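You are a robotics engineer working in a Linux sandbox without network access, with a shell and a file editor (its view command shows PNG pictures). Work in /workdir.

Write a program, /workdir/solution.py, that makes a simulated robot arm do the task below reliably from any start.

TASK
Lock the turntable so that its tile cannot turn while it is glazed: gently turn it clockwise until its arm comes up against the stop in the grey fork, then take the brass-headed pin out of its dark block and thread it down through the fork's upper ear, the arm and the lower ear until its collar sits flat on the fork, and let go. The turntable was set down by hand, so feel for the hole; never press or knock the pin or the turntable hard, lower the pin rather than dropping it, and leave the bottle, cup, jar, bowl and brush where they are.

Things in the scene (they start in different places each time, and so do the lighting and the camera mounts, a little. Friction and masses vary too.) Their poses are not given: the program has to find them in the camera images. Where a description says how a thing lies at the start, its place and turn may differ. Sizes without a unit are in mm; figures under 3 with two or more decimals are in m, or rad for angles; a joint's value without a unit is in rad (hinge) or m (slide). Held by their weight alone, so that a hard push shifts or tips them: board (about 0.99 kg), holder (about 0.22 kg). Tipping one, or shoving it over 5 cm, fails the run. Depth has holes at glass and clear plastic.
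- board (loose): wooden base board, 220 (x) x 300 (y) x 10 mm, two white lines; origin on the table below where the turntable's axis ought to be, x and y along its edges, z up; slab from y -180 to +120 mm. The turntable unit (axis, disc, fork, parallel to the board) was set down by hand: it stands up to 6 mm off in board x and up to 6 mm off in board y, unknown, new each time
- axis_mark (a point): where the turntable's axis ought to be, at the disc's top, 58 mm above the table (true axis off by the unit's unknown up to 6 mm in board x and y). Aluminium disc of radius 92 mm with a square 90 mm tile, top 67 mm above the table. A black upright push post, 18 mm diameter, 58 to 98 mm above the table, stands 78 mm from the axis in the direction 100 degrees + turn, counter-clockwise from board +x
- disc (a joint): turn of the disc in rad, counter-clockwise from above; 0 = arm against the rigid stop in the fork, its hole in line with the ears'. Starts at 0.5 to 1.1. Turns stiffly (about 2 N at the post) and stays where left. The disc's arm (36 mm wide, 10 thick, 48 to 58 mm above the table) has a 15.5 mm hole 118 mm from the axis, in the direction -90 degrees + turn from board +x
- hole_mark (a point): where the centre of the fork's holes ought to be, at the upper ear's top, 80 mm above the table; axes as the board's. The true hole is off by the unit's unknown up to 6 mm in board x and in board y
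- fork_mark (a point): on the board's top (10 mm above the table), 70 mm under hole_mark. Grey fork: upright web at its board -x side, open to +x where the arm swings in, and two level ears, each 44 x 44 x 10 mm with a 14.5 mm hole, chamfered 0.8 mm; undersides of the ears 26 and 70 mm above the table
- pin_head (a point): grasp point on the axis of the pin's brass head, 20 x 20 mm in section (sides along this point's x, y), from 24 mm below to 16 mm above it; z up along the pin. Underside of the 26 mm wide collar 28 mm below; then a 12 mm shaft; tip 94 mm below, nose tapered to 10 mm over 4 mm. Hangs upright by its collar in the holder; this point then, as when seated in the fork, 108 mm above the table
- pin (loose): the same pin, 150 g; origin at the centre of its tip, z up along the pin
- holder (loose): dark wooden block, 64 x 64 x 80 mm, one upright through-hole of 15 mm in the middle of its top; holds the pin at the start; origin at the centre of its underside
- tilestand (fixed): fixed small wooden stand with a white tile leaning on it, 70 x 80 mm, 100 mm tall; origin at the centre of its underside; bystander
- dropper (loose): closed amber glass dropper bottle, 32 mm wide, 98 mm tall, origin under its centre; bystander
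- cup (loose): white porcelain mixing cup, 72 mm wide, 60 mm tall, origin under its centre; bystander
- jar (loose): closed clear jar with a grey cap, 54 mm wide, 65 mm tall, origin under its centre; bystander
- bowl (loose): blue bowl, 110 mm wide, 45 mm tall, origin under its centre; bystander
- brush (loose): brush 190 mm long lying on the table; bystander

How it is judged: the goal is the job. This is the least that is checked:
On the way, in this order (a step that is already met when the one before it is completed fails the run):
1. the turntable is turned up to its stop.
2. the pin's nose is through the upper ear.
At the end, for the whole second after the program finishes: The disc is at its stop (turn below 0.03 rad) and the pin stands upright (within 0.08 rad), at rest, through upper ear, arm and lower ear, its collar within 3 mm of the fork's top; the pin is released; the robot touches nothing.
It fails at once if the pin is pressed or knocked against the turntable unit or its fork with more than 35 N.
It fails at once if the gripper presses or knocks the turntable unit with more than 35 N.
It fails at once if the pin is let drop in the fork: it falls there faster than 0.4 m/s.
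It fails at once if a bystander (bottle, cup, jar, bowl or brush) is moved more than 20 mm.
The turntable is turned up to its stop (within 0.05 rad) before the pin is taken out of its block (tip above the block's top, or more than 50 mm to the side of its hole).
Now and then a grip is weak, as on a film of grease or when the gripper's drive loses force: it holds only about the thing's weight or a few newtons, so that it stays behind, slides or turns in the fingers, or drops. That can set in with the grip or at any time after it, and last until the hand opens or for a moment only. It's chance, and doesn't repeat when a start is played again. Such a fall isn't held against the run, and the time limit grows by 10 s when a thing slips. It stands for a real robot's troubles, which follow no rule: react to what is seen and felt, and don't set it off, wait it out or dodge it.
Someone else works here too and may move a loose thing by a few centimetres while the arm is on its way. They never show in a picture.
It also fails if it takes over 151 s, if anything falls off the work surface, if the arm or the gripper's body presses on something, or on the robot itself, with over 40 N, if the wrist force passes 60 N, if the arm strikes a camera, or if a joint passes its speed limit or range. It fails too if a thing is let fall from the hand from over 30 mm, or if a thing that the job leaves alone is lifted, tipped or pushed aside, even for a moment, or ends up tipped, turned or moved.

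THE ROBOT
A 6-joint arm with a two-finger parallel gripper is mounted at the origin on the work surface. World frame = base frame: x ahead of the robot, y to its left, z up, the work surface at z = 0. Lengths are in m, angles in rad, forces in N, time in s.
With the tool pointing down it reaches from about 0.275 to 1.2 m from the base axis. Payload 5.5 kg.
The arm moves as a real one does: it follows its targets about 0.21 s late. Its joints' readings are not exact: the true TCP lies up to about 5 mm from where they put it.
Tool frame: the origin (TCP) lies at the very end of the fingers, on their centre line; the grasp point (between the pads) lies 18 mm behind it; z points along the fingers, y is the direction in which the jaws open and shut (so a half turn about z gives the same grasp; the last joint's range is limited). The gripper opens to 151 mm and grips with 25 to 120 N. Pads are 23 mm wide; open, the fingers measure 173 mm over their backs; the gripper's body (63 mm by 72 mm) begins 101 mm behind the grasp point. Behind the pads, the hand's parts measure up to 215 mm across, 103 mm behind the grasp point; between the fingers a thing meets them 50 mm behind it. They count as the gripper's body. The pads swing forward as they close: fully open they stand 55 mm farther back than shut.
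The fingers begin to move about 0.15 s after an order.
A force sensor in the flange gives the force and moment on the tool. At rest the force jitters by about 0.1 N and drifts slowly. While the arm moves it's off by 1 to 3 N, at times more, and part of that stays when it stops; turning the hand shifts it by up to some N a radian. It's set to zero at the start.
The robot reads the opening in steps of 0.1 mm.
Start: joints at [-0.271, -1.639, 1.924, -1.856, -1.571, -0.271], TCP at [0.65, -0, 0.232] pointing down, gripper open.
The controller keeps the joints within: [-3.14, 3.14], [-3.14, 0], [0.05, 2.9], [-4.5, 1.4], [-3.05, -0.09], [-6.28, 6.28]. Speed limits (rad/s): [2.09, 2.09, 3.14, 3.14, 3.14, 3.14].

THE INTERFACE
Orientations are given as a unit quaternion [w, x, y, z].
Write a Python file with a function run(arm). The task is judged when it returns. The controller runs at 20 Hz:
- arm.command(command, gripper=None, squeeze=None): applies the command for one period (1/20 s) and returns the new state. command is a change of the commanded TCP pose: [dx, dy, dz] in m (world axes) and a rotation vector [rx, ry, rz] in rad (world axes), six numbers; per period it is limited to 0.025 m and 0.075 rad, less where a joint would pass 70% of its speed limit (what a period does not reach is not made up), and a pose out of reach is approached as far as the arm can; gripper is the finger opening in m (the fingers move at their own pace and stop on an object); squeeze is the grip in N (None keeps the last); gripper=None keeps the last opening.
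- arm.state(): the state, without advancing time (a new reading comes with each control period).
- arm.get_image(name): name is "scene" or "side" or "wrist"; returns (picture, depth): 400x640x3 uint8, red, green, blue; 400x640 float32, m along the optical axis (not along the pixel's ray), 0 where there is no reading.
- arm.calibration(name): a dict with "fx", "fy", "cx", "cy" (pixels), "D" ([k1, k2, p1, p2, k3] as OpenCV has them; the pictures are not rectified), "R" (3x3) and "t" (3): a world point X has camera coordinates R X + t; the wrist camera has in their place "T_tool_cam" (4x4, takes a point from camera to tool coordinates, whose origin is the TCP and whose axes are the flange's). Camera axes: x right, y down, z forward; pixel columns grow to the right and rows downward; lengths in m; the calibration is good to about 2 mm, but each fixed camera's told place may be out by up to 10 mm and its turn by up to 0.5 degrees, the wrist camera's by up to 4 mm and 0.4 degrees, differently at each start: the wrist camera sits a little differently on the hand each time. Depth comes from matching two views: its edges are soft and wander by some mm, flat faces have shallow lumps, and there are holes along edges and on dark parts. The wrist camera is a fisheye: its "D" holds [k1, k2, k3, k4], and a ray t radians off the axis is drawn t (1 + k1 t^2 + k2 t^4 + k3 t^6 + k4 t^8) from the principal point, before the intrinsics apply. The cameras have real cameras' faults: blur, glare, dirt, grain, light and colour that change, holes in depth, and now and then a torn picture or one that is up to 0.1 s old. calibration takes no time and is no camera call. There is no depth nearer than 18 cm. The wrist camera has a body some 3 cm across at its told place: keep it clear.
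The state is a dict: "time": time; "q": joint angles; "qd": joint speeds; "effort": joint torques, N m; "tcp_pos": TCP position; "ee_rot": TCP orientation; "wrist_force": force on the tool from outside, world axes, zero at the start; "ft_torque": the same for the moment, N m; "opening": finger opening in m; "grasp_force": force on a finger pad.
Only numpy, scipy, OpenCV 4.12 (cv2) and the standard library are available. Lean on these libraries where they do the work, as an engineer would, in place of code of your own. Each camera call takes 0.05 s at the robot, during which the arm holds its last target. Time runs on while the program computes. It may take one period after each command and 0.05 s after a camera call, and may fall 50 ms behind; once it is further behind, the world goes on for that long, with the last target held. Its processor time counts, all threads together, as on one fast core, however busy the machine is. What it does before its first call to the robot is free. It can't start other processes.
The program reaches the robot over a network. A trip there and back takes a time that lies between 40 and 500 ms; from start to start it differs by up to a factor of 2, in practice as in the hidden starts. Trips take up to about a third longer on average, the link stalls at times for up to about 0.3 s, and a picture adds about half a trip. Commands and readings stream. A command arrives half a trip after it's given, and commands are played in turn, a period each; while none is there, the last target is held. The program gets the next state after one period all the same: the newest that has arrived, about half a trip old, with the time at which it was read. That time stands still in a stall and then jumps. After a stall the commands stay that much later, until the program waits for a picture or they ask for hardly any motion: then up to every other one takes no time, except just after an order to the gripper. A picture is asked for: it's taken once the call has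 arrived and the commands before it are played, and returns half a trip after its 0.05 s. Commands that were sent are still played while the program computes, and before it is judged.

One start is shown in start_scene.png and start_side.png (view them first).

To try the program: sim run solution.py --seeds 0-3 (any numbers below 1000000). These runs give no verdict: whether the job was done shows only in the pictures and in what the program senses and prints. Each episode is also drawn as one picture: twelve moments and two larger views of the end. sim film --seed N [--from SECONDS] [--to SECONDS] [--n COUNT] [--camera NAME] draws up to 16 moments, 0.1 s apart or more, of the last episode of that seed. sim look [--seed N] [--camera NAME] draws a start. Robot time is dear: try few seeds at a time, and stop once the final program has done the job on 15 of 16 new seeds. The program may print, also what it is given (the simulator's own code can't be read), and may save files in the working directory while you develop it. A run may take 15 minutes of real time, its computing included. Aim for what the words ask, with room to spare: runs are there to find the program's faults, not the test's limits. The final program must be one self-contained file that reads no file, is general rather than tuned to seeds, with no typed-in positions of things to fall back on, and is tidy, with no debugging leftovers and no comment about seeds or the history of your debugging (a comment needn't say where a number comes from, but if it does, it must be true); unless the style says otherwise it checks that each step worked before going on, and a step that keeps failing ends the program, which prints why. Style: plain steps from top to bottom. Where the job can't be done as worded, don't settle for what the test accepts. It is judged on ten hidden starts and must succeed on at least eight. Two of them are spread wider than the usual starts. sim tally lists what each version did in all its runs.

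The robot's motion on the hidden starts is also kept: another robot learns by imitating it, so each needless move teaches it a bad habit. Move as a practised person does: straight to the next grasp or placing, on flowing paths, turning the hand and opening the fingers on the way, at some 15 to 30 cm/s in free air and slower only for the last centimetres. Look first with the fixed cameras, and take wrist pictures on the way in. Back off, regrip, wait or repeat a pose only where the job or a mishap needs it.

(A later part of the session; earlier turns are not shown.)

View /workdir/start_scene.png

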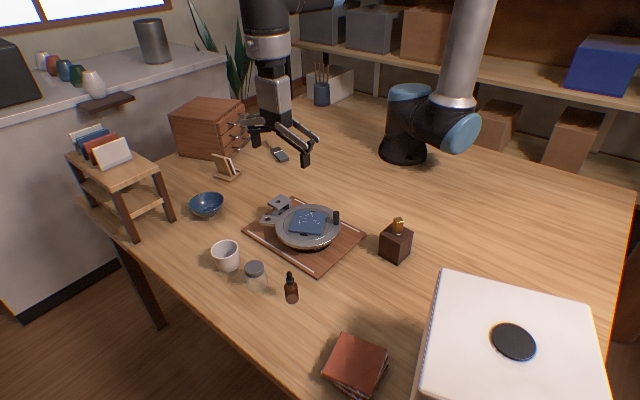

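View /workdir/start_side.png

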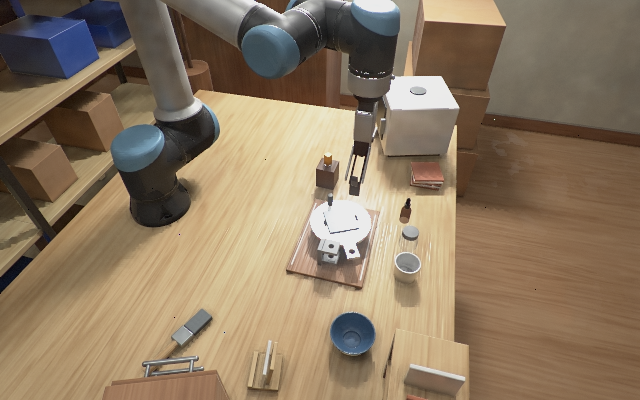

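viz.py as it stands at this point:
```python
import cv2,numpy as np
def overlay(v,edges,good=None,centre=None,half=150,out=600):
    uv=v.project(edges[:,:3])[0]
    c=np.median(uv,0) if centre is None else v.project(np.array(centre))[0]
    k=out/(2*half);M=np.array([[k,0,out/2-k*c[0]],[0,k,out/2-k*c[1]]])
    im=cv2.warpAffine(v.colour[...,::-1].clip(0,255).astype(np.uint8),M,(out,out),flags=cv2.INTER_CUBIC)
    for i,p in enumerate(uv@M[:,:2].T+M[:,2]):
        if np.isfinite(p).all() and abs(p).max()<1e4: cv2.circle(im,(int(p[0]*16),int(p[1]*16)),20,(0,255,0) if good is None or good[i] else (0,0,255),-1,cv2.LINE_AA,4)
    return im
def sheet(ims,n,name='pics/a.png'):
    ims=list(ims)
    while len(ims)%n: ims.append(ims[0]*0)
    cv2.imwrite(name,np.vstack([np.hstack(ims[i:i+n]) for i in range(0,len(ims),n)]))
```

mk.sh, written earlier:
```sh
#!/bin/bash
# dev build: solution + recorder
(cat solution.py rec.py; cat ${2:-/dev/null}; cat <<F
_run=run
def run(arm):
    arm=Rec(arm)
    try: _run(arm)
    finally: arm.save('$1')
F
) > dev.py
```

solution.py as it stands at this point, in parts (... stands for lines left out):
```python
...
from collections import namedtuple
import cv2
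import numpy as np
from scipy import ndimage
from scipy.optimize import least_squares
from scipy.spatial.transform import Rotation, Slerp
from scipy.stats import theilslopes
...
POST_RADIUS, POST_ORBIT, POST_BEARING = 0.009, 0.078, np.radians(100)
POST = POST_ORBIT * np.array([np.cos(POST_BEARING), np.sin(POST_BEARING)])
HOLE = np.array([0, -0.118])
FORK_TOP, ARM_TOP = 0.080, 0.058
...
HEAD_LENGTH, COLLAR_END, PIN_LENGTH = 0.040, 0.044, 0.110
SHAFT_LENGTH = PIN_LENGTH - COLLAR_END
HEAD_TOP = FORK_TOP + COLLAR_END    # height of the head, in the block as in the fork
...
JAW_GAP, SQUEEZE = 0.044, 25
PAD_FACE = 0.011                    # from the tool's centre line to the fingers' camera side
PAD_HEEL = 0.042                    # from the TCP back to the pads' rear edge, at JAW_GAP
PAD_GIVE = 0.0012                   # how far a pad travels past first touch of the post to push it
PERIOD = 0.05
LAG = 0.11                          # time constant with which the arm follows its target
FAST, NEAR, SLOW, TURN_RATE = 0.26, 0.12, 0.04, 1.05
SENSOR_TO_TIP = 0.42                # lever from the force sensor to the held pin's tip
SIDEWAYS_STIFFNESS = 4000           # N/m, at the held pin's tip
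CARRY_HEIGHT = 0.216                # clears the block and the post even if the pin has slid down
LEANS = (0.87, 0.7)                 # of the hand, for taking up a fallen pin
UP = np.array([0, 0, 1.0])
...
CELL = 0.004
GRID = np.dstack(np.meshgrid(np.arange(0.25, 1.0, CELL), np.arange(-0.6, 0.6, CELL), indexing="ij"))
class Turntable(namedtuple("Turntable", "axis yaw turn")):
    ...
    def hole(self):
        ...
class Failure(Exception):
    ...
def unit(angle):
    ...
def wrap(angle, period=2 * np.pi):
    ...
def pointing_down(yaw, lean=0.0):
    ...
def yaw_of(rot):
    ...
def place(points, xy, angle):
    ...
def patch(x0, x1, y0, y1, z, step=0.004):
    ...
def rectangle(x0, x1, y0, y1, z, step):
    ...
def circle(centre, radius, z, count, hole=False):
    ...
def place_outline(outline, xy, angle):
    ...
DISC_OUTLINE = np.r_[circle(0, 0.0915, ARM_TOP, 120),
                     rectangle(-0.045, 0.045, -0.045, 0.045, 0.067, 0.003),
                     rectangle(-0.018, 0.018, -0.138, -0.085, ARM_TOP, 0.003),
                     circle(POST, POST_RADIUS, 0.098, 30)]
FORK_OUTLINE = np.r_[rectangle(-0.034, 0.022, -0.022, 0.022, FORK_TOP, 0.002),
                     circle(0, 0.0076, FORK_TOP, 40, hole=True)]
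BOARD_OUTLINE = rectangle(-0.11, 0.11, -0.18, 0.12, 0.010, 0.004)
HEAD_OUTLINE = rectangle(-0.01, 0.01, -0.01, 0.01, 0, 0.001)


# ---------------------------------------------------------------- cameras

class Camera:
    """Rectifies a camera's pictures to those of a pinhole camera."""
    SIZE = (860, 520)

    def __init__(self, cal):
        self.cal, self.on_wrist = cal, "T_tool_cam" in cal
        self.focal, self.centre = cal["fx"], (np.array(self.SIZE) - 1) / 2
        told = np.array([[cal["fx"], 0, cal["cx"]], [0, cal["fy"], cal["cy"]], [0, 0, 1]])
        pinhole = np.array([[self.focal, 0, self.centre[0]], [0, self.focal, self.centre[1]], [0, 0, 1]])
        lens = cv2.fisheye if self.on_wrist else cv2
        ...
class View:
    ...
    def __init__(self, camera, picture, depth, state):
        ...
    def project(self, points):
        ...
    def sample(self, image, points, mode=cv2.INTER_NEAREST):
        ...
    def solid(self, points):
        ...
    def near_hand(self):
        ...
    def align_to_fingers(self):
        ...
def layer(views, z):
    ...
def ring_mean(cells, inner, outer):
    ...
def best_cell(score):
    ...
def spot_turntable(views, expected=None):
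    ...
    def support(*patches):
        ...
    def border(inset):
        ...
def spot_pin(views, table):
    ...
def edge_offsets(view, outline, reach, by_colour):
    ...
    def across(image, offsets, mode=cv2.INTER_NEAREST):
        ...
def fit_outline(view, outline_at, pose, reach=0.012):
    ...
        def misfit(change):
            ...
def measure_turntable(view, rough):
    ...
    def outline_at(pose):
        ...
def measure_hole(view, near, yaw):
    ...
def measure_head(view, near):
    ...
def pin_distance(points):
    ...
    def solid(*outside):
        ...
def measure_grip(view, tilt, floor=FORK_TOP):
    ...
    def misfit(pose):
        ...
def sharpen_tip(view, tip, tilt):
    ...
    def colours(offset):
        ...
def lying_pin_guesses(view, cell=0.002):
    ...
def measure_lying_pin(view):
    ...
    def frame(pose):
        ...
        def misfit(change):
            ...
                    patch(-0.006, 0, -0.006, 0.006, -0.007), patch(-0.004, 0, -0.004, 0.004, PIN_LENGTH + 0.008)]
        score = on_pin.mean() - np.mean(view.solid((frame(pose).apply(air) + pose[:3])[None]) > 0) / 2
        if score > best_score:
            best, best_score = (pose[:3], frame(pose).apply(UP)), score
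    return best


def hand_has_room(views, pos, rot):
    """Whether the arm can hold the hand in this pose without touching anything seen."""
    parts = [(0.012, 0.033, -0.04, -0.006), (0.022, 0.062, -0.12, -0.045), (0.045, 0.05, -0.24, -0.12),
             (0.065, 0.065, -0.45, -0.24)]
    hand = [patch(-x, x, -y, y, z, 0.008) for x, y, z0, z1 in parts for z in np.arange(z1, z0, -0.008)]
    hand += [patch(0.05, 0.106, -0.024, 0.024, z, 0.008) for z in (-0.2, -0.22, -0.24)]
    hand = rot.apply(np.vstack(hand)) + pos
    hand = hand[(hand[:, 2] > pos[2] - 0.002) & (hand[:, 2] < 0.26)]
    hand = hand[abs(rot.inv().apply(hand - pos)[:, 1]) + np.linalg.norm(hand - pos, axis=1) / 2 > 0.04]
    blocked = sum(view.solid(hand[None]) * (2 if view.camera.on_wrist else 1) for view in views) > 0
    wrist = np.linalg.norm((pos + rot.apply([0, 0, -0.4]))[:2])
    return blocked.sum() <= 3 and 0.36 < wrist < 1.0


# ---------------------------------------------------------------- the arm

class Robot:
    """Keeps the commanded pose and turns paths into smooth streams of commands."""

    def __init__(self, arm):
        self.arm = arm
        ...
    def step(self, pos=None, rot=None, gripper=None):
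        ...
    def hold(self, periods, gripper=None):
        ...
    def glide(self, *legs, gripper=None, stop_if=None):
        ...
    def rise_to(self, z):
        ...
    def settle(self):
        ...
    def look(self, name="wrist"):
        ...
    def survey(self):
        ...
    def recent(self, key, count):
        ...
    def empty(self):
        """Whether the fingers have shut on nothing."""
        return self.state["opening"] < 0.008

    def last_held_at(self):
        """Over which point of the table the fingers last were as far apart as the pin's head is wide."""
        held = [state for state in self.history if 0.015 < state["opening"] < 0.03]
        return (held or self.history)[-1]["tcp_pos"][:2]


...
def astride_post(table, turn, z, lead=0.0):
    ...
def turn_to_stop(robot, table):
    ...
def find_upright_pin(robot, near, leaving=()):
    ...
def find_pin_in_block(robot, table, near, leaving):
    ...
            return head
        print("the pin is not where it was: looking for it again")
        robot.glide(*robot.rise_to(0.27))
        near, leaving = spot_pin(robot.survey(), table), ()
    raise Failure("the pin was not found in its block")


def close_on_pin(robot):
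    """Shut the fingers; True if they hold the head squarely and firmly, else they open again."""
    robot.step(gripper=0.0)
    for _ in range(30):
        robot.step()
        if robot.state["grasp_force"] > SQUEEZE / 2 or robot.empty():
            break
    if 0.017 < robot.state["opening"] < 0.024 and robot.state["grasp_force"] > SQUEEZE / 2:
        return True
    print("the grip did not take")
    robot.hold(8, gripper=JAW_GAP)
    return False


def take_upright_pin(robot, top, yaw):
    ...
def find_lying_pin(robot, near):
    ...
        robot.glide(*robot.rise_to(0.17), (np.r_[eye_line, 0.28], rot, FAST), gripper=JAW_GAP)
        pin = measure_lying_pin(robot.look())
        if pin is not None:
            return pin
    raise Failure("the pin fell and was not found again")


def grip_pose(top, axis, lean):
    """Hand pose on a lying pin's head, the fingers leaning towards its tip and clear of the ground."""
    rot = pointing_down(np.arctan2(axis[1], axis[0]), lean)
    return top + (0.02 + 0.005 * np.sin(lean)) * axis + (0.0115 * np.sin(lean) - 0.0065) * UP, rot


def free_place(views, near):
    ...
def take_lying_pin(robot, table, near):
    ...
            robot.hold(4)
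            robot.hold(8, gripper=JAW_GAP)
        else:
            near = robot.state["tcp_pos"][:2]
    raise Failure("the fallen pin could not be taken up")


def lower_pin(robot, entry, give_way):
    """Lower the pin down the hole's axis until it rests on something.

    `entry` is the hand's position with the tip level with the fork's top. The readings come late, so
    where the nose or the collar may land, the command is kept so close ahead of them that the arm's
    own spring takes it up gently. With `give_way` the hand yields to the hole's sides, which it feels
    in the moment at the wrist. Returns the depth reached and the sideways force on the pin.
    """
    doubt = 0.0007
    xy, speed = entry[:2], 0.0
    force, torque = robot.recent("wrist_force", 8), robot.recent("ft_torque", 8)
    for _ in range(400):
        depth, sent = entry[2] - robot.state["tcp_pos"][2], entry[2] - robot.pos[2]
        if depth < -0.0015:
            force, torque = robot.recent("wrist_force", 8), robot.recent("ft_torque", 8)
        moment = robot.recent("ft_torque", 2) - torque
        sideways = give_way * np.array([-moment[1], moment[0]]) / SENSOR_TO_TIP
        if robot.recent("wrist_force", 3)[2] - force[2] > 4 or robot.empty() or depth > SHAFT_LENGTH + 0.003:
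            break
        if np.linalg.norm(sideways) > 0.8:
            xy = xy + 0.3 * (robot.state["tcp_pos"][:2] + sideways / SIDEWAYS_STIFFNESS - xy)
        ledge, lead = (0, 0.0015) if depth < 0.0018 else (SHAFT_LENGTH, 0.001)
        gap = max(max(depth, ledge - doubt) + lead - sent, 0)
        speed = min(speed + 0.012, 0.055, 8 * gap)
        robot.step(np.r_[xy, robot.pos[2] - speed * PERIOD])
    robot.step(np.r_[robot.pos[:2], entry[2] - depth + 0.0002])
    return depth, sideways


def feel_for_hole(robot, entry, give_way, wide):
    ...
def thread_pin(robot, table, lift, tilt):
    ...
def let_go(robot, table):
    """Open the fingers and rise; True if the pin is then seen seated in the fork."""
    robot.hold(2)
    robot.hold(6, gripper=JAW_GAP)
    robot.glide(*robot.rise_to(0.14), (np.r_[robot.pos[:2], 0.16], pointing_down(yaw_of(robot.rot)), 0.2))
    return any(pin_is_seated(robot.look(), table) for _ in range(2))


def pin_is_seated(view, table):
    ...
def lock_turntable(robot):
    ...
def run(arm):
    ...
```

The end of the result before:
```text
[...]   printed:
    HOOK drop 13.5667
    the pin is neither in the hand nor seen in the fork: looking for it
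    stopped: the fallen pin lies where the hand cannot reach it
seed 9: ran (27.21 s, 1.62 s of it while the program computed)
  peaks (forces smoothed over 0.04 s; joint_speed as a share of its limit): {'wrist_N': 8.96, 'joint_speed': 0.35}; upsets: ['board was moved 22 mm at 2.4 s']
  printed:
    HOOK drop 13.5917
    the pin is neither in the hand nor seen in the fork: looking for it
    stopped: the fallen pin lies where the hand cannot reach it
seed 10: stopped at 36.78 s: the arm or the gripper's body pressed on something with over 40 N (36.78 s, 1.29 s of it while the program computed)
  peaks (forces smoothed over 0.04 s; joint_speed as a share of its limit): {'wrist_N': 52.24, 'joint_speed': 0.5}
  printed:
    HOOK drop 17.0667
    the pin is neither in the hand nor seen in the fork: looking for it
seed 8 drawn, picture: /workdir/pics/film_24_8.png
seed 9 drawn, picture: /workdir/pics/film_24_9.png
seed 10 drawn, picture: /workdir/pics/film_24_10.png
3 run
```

```bash
cd /workdir; cat > v6.py <<'E'
from solution import *
from viz import *
import pickle,glob,time,sys
np.set_printoptions(precision=4,suppress=True,linewidth=200)
ims=[]
for f in sorted(glob.glob('data/%s_*'%sys.argv[1])):
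    d=pickle.load(open(f,'rb'));cams={n:Camera(c) for n,c in d['cal'].items()}
    mk=lambda k:View(cams[d['ims'][k][0]],*d['ims'][k][1:4])
    print([(n,round(s['time'],1),int(s['tcp_pos'][2]*1000)) for n,c,z,s,b in d['ims']])
    for k in range(5,len(d['ims'])):
        if d['ims'][k][0]!='wrist' or d['ims'][k-1][0]=='side' or d['ims'][k][3]['opening']<.04: continue
        v=mk(k);t=time.time();p=measure_lying_pin(v);print(k,p,time.time()-t)
        E=np.linspace(0,.11,12)[:,None]*p[1]+p[0] if p else v.tcp[None]*[1,1,0]
        ims.append(overlay(v,E,half=150,out=480))
sheet(ims[:16],4)
E
python3 v6.py c
```

View /workdir/pics/a.png

View /workdir/pics/film_24_10.png

```text
[('scene', 0.4, 232), ('side', 0.9, 232), ('wrist', 1.4, 232), ('wrist', 4.2, 124), ('wrist', 10.0, 159), ('wrist', 16.7, 279), ('scene', 17.6, 279), ('side', 18.2, 279), ('wrist', 18.7, 279), ('wrist', 21.7, 170)]
5 (array([0.532 , 0.1944, 0.0209]), array([0.2102, 0.9761, 0.0559])) 0.7326993942260742
9 (array([0.5329, 0.185 , 0.0208]), array([0.1986, 0.9783, 0.059 ])) 0.7590587139129639
[('scene', 0.4, 232), ('side', 0.9, 232), ('wrist', 1.5, 232), ('wrist', 3.6, 125), ('wrist', 9.9, 160), ('wrist', 15.4, 216), ('wrist', 17.4, 160), ('wrist', 18.0, 160), ('wrist', 20.0, 279), ('scene', 21.0, 280), ('side', 21.5, 280), ('wrist', 22.0, 280), ('wrist', 25.2, 169)]
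6 (array([ 0.6715, -0.1653,  0.0195]), array([0.7762, 0.6264, 0.0716])) 0.683326244354248
7 (array([ 0.6712, -0.1653,  0.0195]), array([0.778 , 0.624 , 0.0727])) 0.700892448425293
8 (array([ 0.6712, -0.1655,  0.0197]), array([0.7629, 0.6429, 0.0688])) 0.6322104930877686
12 (array([ 0.6737, -0.1687,  0.0196]), array([0.778 , 0.6245, 0.0691])) 0.6385476589202881
[('scene', 0.7, 232), ('side', 1.4, 232), ('wrist', 2.2, 232), ('wrist', 5.4, 124), ('wrist', 13.0, 160), ('wrist', 21.2, 279), ('scene', 22.5, 280), ('side', 23.4, 280), ('wrist', 24.2, 280), ('wrist', 28.8, 172)]
5 (array([0.4193, 0.0714, 0.023 ]), array([ 0.2089,  0.963 , -0.17  ])) 0.6550331115722656
9 (array([0.4153, 0.0663, 0.0221]), array([ 0.1919,  0.969 , -0.1555])) 0.7492763996124268
```

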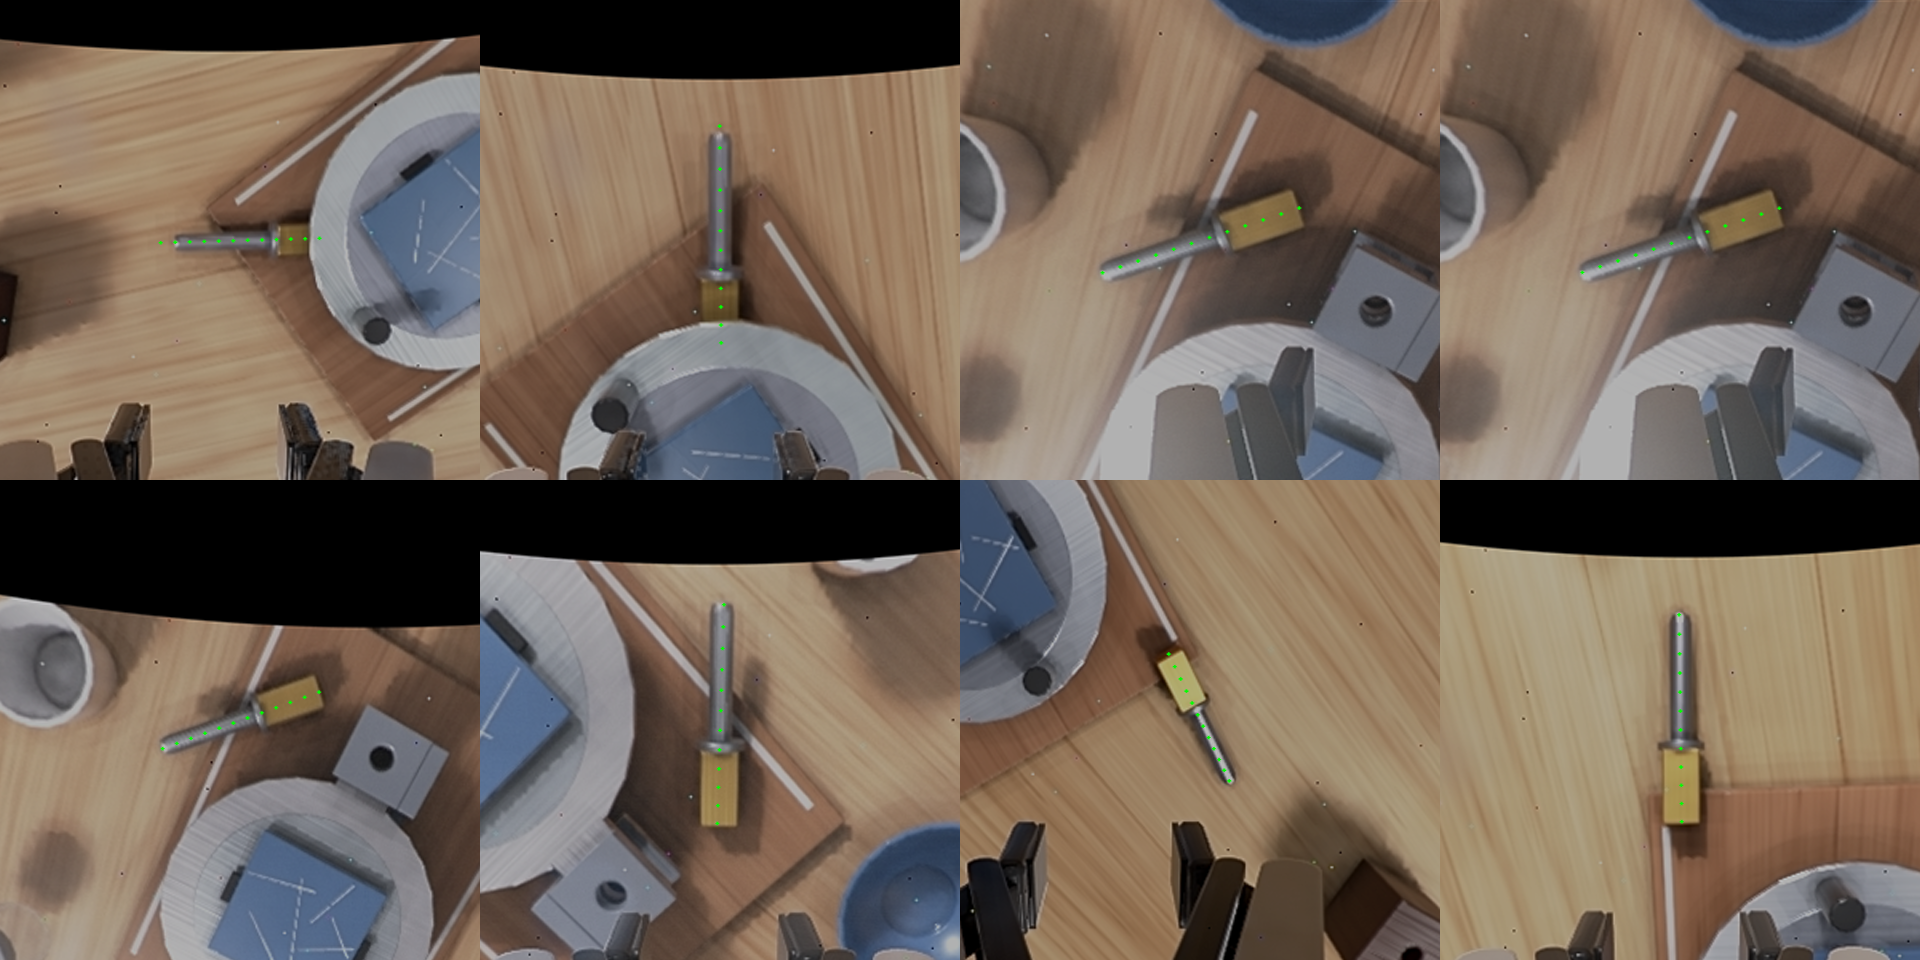

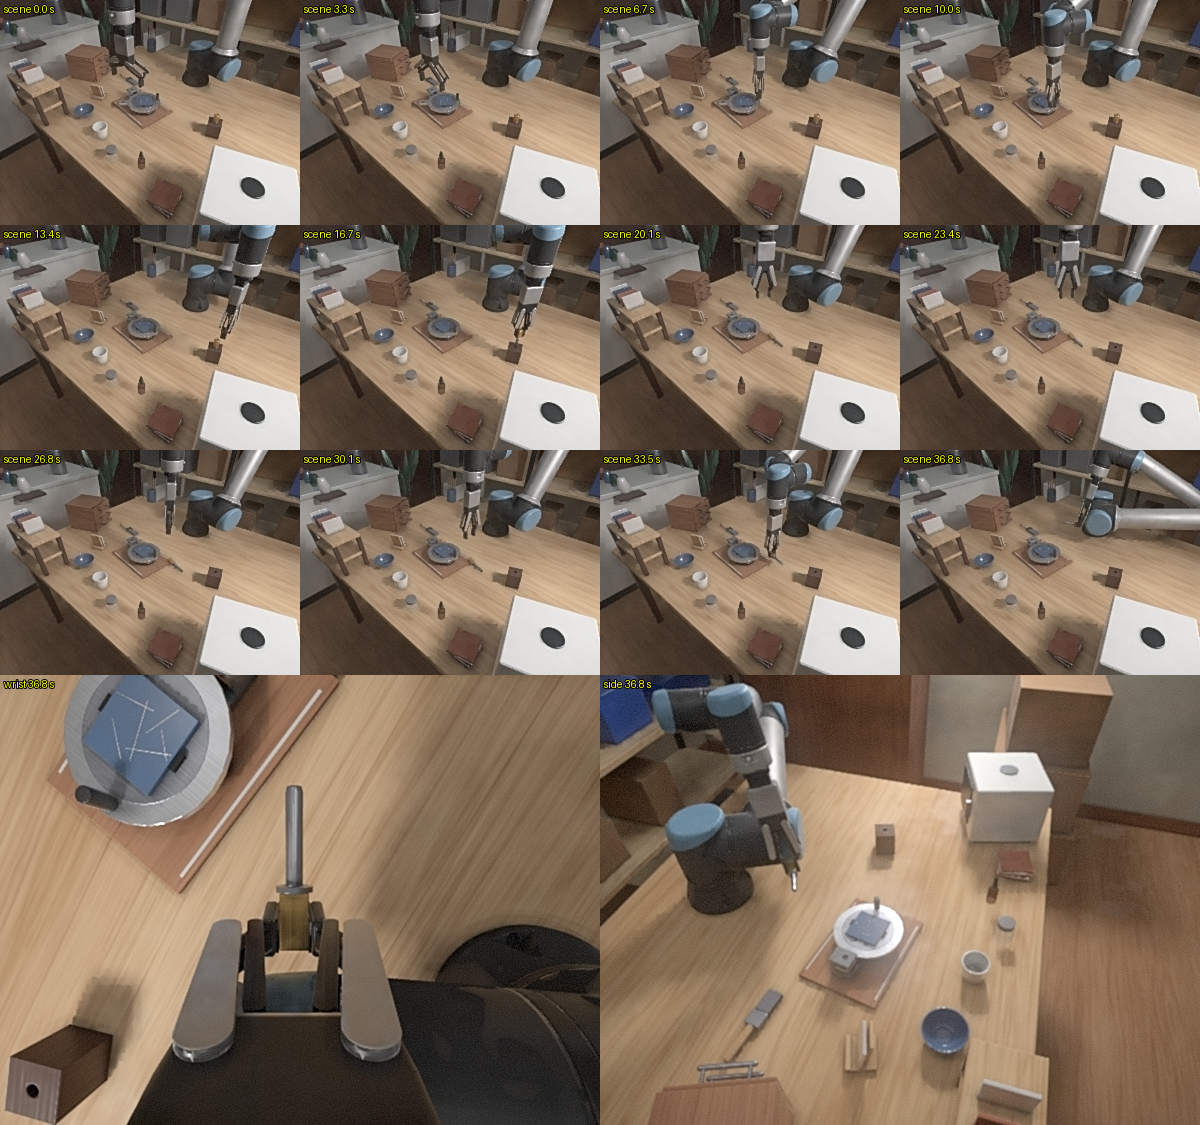

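```bash
cd /workdir; python3 - <<'E'
s=open('solution.py').read()
def rep(a,b):
    global s
    assert s.count(a)==1,a
    s=s.replace(a,b)
a=s.index('def hand_has_room');b=s.index('# ---------------------------------------------------------------- the arm')
s=s[:a]+'''def hand_has_room(views, pos, rot):
    """Whether the arm can hold the hand in this pose, jaws parted, without touching anything seen."""
    wrist_path = pos + rot.apply(np.outer([0.2, 0.3, 0.4], -UP))
    reach = np.linalg.norm(wrist_path[:, :2], axis=1)
    hand = rot.apply(HAND) + pos
    hand = hand[hand[:, 2] < 0.26][None]
    blocked = sum(view.solid(hand) * (2 if view.camera.on_wrist else 1) for view in views) > 0
    return reach.min() > 0.33 and reach.max() < 1.0 and blocked.sum() <= 3


'''+s[b:]
rep('''HEAD_OUTLINE = rectangle(-0.01, 0.01, -0.01, 0.01, 0, 0.001)
''','''HEAD_OUTLINE = rectangle(-0.01, 0.01, -0.01, 0.01, 0, 0.001)

# Points that fill the hand, in tool coordinates: two fingers, linkage, body, wrist, camera.
HAND = np.vstack([patch(x0, x1, y0, y1, -back, step) for x0, x1, y0, y1, front, rear, step in (
    (-0.012, 0.012, -0.036, -0.020, 0, 0.04, 0.004), (-0.012, 0.012, 0.020, 0.036, 0, 0.04, 0.004),
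    (-0.018, 0.018, -0.054, 0.054, 0.044, 0.12, 0.006), (-0.04, 0.04, -0.048, 0.048, 0.12, 0.24, 0.008),
    (-0.065, 0.065, -0.065, 0.065, 0.24, 0.45, 0.01), (0.05, 0.106, -0.024, 0.024, 0.2, 0.245, 0.008))
    for back in np.arange(front, rear, step)])
''')
a=s.index('def grip_pose');b=s.index('def lower_pin')
s=s[:a]+'''def grip_pose(top, axis, lean, along=0.022):
    """Hand pose on a lying pin, `along` it from the top of its head, the fingers leaning towards its tip."""
    rot = pointing_down(np.arctan2(axis[1], axis[0]), lean)
    return top + along * axis + (0.0115 * np.sin(lean) - 0.0055) * UP, rot


def free_place(views, near):
    """The nearest clear place on the table (top of the head, axis) from which a leaning hand can take the pin."""
    clear = ring_mean((layer(views, 0.008) >= 0).astype(np.float32), 0, 0.075) < 0.02
    spots = GRID[::5, ::5][clear[::5, ::5]]
    for spot in spots[np.argsort(np.linalg.norm(spots - near, axis=1))][:100]:
        for side in (-1, 1):
            axis = np.r_[unit(np.arctan2(spot[1], spot[0]) + side * np.pi / 2), 0.07]
            top = np.r_[spot, 0.014] - PIN_LENGTH / 2 * axis
            if all(hand_has_room(views, *grip_pose(top + 0.003 * UP + shift * axis, axis, LEANS[0]))
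                   for shift in (-0.015, 0.015)):
                return top, axis
    raise Failure("there is no room to take up the fallen pin")


def take_lying_pin(robot, table, near):
    """Take a fallen pin with the hand leaning, so that leaning the other way stands it upright.

    Where there is no room to lean, the pin is first moved to a clear place.
    Returns the legs of the lift and the pin's tilt between the pads, or None.
    """
    top, axis = find_lying_pin(robot, near)
    views = robot.survey()
    for _ in range(3):
        heading = np.arctan2(axis[1], axis[0])
        eye_line = np.r_[top[:2] - 0.015 * unit(heading), top[2] + 0.15]
        robot.glide(*robot.rise_to(0.14), (eye_line, pointing_down(heading), FAST))
        view = robot.look()
        view.align_to_fingers()
        pin = measure_lying_pin(view)
        if pin is None:
            return None
        top, axis = pin
        grips = [(lean, 0.022) for lean in LEANS] + [(0, along) for along in (0.022, 0.062, 0.08, 0.098)]
        grips = [grip for grip in grips if hand_has_room(views + [view], *grip_pose(top, axis, *grip))]
        if not grips:
            raise Failure("the fallen pin lies where the hand cannot reach it")
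        lean, along = grips[0]
        pos, rot = grip_pose(top + view.table * UP, axis, lean, along)
        robot.glide((pos + 0.11 * UP, rot, NEAR), (pos + 0.02 * UP, rot, NEAR), (pos, rot, SLOW))
        if not close_on_pin(robot, 0.02 if along < HEAD_LENGTH else 0.012):
            return None

        if lean > 0:
            tilt = np.arccos(axis @ rot.apply(UP))
            yaws = sorted(np.arctan2(table.hole[1], table.hole[0]) + np.radians([-90, -60, -30, 30, 60, 90]),
                          key=lambda yaw: abs(wrap(yaw - heading)))
            seat = np.r_[table.hole, 0.105]
            yaw = next((yaw for yaw in yaws if hand_has_room(views, seat, pointing_down(yaw, -tilt))), yaws[0])
            return [(pos + 0.12 * UP, rot, NEAR), (np.r_[pos[:2], CARRY_HEIGHT], pointing_down(heading), NEAR),
                    (np.r_[table.hole, CARRY_HEIGHT], pointing_down(yaw), FAST),
                    (np.r_[table.hole, CARRY_HEIGHT], pointing_down(yaw, -tilt), FAST)], tilt

        # The head may lie under the disc or an ear: slide it out before lifting.
        out = 0.035 * axis * [1, 1, 0] + 0.004 * UP
        if along < HEAD_LENGTH or not hand_has_room(views + [view], pos + out, rot):
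            out = 0.004 * UP
        in_hand = rot.inv().apply(top + view.table * UP - pos)
        pitch = axis[2]
        top, axis = free_place(views, pos[:2])
        flat = pointing_down(np.arctan2(axis[1], axis[0]), axis[2] - pitch)
        down = top + (view.table + 0.002) * UP - flat.apply(in_hand)
        if not robot.glide((pos + out, rot, SLOW), (np.r_[(pos + out)[:2], 0.16], rot, NEAR),
                           (np.r_[down[:2], 0.16], flat, FAST), (down + 0.02 * UP, flat, NEAR), (down, flat, SLOW),
                           stop_if=robot.empty):
            return None
        robot.hold(4)
        robot.hold(8, gripper=JAW_GAP)
    return None


'''+s[b:]
rep('''def close_on_pin(robot):
    """Shut the fingers; True if they hold the head squarely and firmly, else they open again."""''','''def close_on_pin(robot, width=0.02):
    """Shut the fingers; True if they firmly hold something that wide, else they open again."""''')
rep('''    if 0.017 < robot.state["opening"] < 0.024 and''','''    if abs(robot.state["opening"] - width) < 0.0035 and''')
rep('''last were as far apart as the pin's head is wide."""
        held = [state for state in self.history if 0.015 < state["opening"] < 0.03]''','''last were as far apart as the pin is wide."""
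        held = [state for state in self.history if 0.009 < state["opening"] < 0.03]''')
rep('''(np.r_[robot.pos[:2], 0.16], pointing_down(yaw_of(robot.rot)), 0.2))''','''(np.r_[robot.pos[:2], max(robot.pos[2], 0.16)], upright, 0.2))''')
rep('''    robot.hold(6, gripper=JAW_GAP)
''','''    robot.hold(6, gripper=JAW_GAP)
    upright = pointing_down(yaw_of(robot.rot))
''')
open('solution.py','w').write(s)
E
./mk.sh d h_drop.py; sim run dev.py --seeds 8-10
```

```text
seed 8: ran (53.48 s, 2.36 s of it while the program computed)
  peaks (forces smoothed over 0.04 s; joint_speed as a share of its limit): {'wrist_N': 8.77, 'joint_speed': 0.34}; upsets: ['board was moved 16 mm at 2.8 s']
  printed:
    HOOK drop 14.275
    the pin is neither in the hand nor seen in the fork: looking for it
    done: the pin is seated and the turntable locked
seed 9: ran (40.44 s, 1.54 s of it while the program computed)
  peaks (forces smoothed over 0.04 s; joint_speed as a share of its limit): {'wrist_N': 8.14, 'joint_speed': 0.35}; upsets: ['board was moved 22 mm at 2.4 s']
  printed:
    HOOK drop 13.1333
    the pin is neither in the hand nor seen in the fork: looking for it
    done: the pin is seated and the turntable locked
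seed 10: ran (47.93 s, 1.58 s of it while the program computed)
  peaks (forces smoothed over 0.04 s; joint_speed as a share of its limit): {'wrist_N': 9.21, 'joint_speed': 0.39}
  printed:
    HOOK drop 15.9583
    the pin is neither in the hand nor seen in the fork: looking for it
    done: the pin is seated and the turntable locked
seed 8 drawn, picture: /workdir/pics/film_27_8.png
seed 9 drawn, picture: /workdir/pics/film_27_9.png
seed 10 drawn, picture: /workdir/pics/film_27_10.png
3 run
```

View /workdir/pics/film_27_8.png

```bash
cd /workdir; python3 plot.py d 0:14:60 1:14:60 2:14:60
```

View /workdir/pics/a.png

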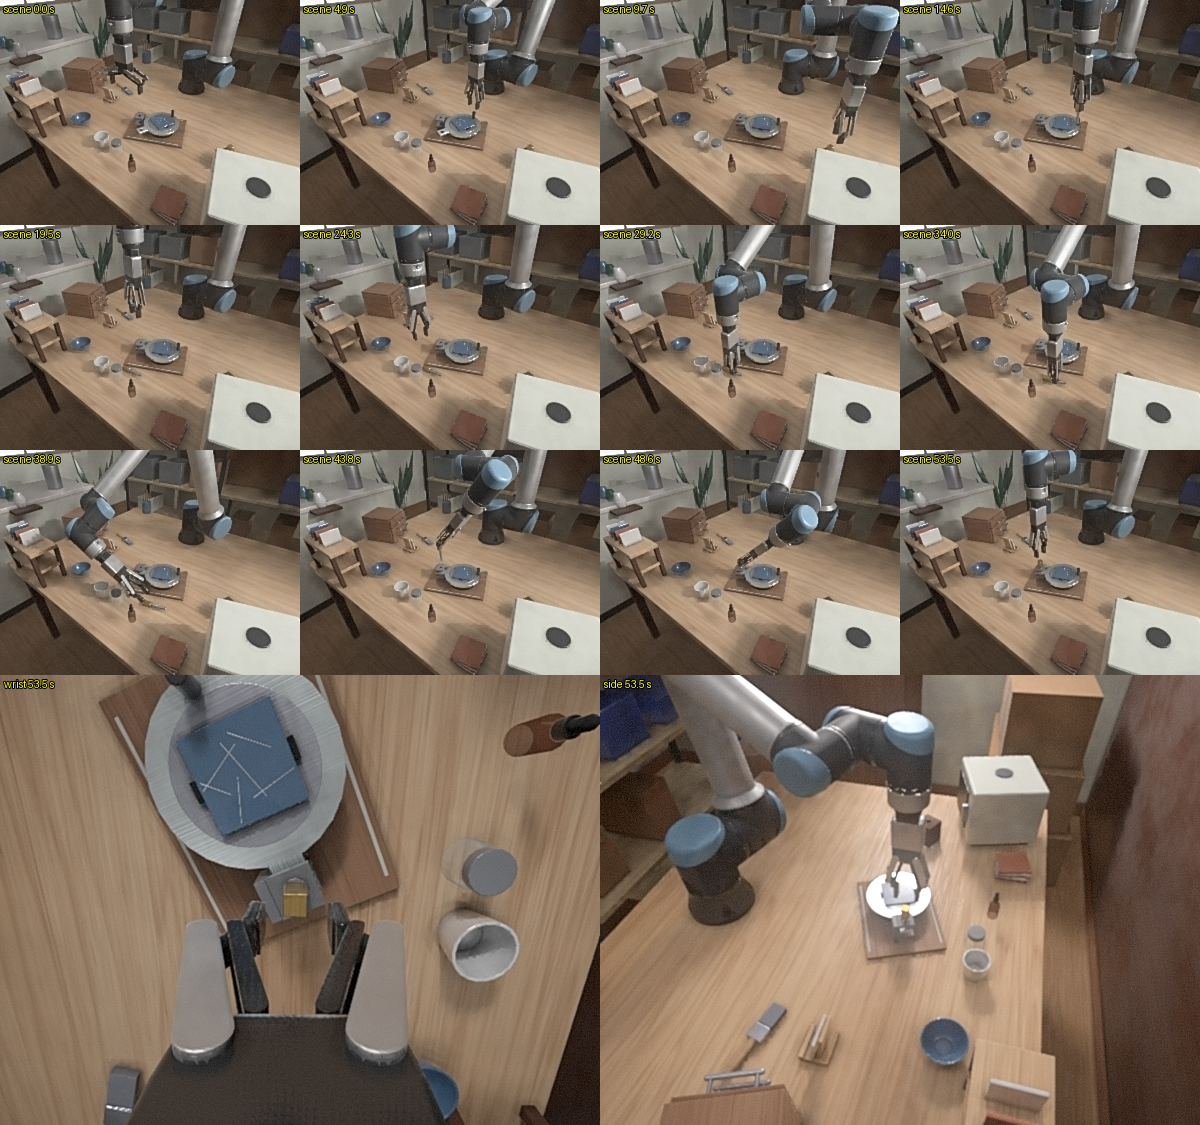

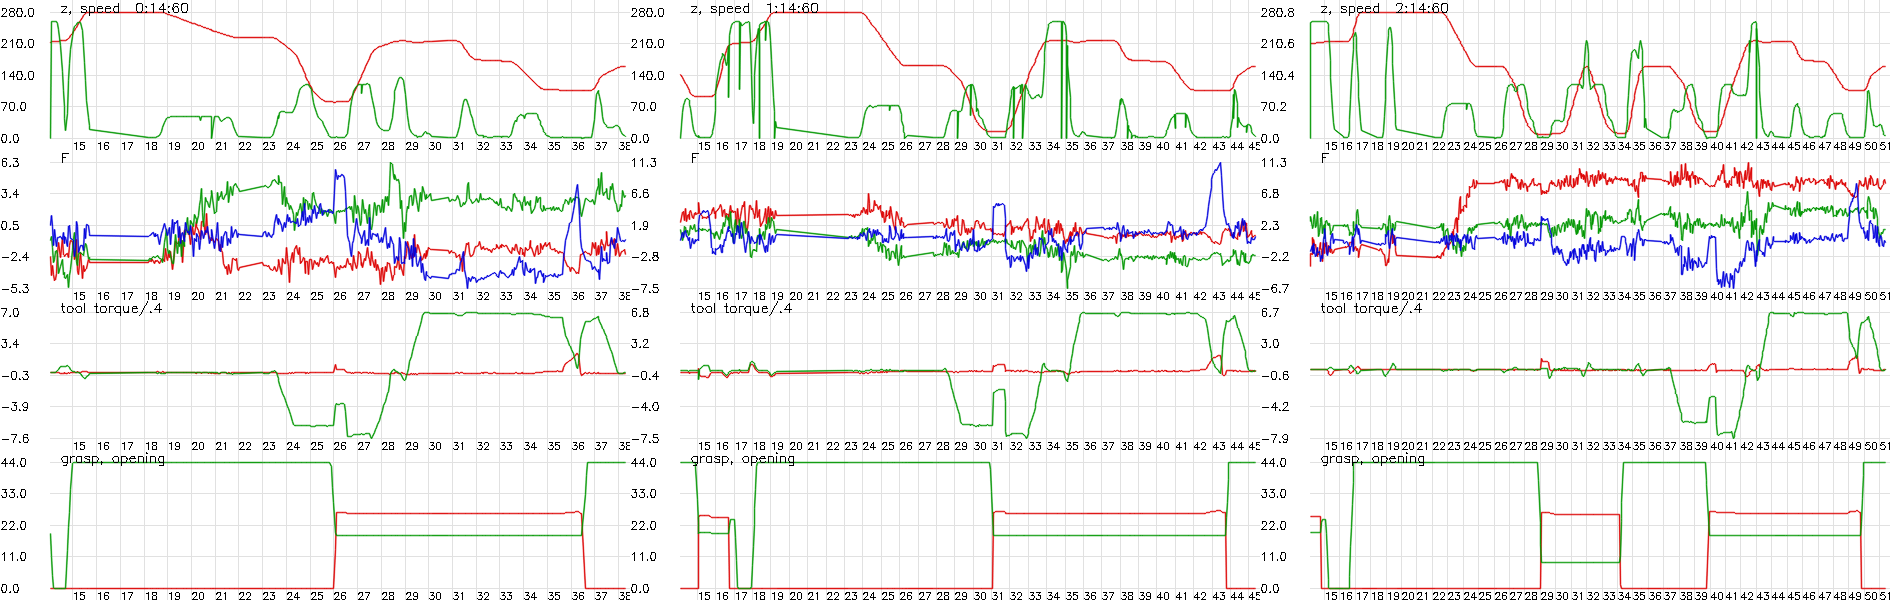

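```bash
cd /workdir; python3 - <<'E'
s=open('solution.py').read()
s=s.replace('return self.state["opening"] < 0.008','return self.state["opening"] < 0.005').replace('if 0.009 < state["opening"] < 0.03','if 0.006 < state["opening"] < 0.03').replace('else 0.012):','else 0.01):')
open('solution.py','w').write(s)
import pickle,glob,numpy as np
for f,t in zip(sorted(glob.glob('data/b_*'))[:2]+sorted(glob.glob('data/d_*')),(3.4,2.8,2.4,0,2.8)):
    L=[s for c,s in pickle.load(open(f,'rb'))['log']];T=np.array([s['time'] for s in L]);P=np.array([s['tcp_pos'] for s in L])
    print(t,T[np.argmax(np.linalg.norm(P-P[0],axis=1)>.002)],[round(np.interp(t,T,P[:,k]),3) for k in range(3)])
E
cat > h_gen.py <<'E'
_cmd=Rec.command
def _c(s,c,gripper=None,squeeze=None):
    st=s.a.state()
    if not hasattr(s,'n'): s.n=0;s.up=False
    held=.015<st['opening']<.022
    s.up|=held and s.cmd[2]>.2
    go={'stay':held and c[2]>1e-4,'carry':s.up,'descent':s.up and s.cmd[2]<.145}[MODE]
    if s.n>0 or go: s.n+=1
    if s.n==AT: gripper=OPEN;print('HOOK',MODE,st['time'])
    if s.n==AT+LEN: gripper=0.0
    return _cmd(s,c,gripper,squeeze)
Rec.command=_c
_mg=measure_grip
def measure_grip(*a):
    r=_mg(*a);print('grip',r);return r
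_lp=lower_pin
def lower_pin(*a):
    r=_lp(*a);print('lower',r);return r
E
t(){ (echo "$2"; cat h_gen.py) > h.py; ./mk.sh e h.py; sim run dev.py --seeds $1 | grep -v drawn; }
t 11 "MODE='stay';AT=1;LEN=14;OPEN=.021"
t 12 "MODE='carry';AT=8;LEN=2;OPEN=.0205"
t 13 "MODE='descent';AT=1;LEN=2;OPEN=.0205"
cat > h.py <<'E'
_mh=measure_hole
def measure_hole(*a):
    r=_mh(*a);return r and (r[0]+[.003,-.003],r[1])
_lp=lower_pin
def lower_pin(*a):
    r=_lp(*a);print('lower',r);return r
E
./mk.sh e h.py; sim run dev.py --seeds 14
```

```text
3.4 3.0417 [np.float64(0.601), np.float64(0.027), np.float64(0.191)]
2.8 2.55 [np.float64(0.631), np.float64(0.027), np.float64(0.214)]
2.4 2.125 [np.float64(0.626), np.float64(0.008), np.float64(0.193)]
0 3.1167 [np.float64(0.65), np.float64(-0.0), np.float64(0.232)]
2.8 2.075 [np.float64(0.552), np.float64(0.054), np.float64(0.183)]
seed 11: ran (30.8 s, 0.72 s of it while the program computed)
  peaks (forces smoothed over 0.04 s; joint_speed as a share of its limit): {'wrist_N': 14.06, 'joint_speed': 0.36}
  printed:
    HOOK stay 12.2833
    the pin is neither in the hand nor seen in the fork: looking for it
    grip (array([-0.00121685,  0.        ,  0.07869271]), np.float64(0.00023300765818402158))
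    lower (np.float64(0.06732675521634915), array([-0.53676582,  0.22381858]))
    done: the pin is seated and the turntable locked
1 run
seed 12: ran (99.57 s, 4.78 s of it while the program computed)
  peaks (forces smoothed over 0.04 s; joint_speed as a share of its limit): {'wrist_N': 7.91, 'joint_speed': 0.54}
  printed:
    HOOK carry 14.95
    the pin is neither in the hand nor seen in the fork: looking for it
    the grip did not take
    the pin is neither in the hand nor seen in the fork: looking for it
    the grip did not take
    the pin is neither in the hand nor seen in the fork: looking for it
    the grip did not take
    the pin is neither in the hand nor seen in the fork: looking for it
    the grip did not take
    the pin is neither in the hand nor seen in the fork: looking for it
    the grip did not take
    stopped: the pin kept slipping
1 run
seed 13: stopped at 23.22 s: the force at the wrist passed 60 N (23.22 s, 0.53 s of it while the program computed)
  peaks (forces smoothed over 0.04 s; joint_speed as a share of its limit): {'wrist_N': 63.36, 'joint_speed': 0.3}; upsets: ['board was moved 32 mm at 3.1 s']
  printed:
    grip (array([-0.00044825,  0.        ,  0.07873004]), np.float64(-0.008201455139538228))
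    HOOK descent 22.1083
1 run
seed 14: ran (30.42 s, 0.79 s of it while the program computed)
  peaks (forces smoothed over 0.04 s; joint_speed as a share of its limit): {'wrist_N': 9.2, 'joint_speed': 0.32}
  printed:
    lower (np.float64(-0.0001916796079527716), array([-1.05192844,  0.11626661]))
    the pin met something -0 mm down: looking again
    lower (np.float64(-0.00018862659084967204), array([-1.03483055,  0.15424617]))
    lower (np.float64(0.06581757306663398), array([-0.71235399,  0.93669984]))
    done: the pin is seated and the turntable locked
seed 14 drawn, picture: /workdir/pics/film_31_14.png
1 run
```

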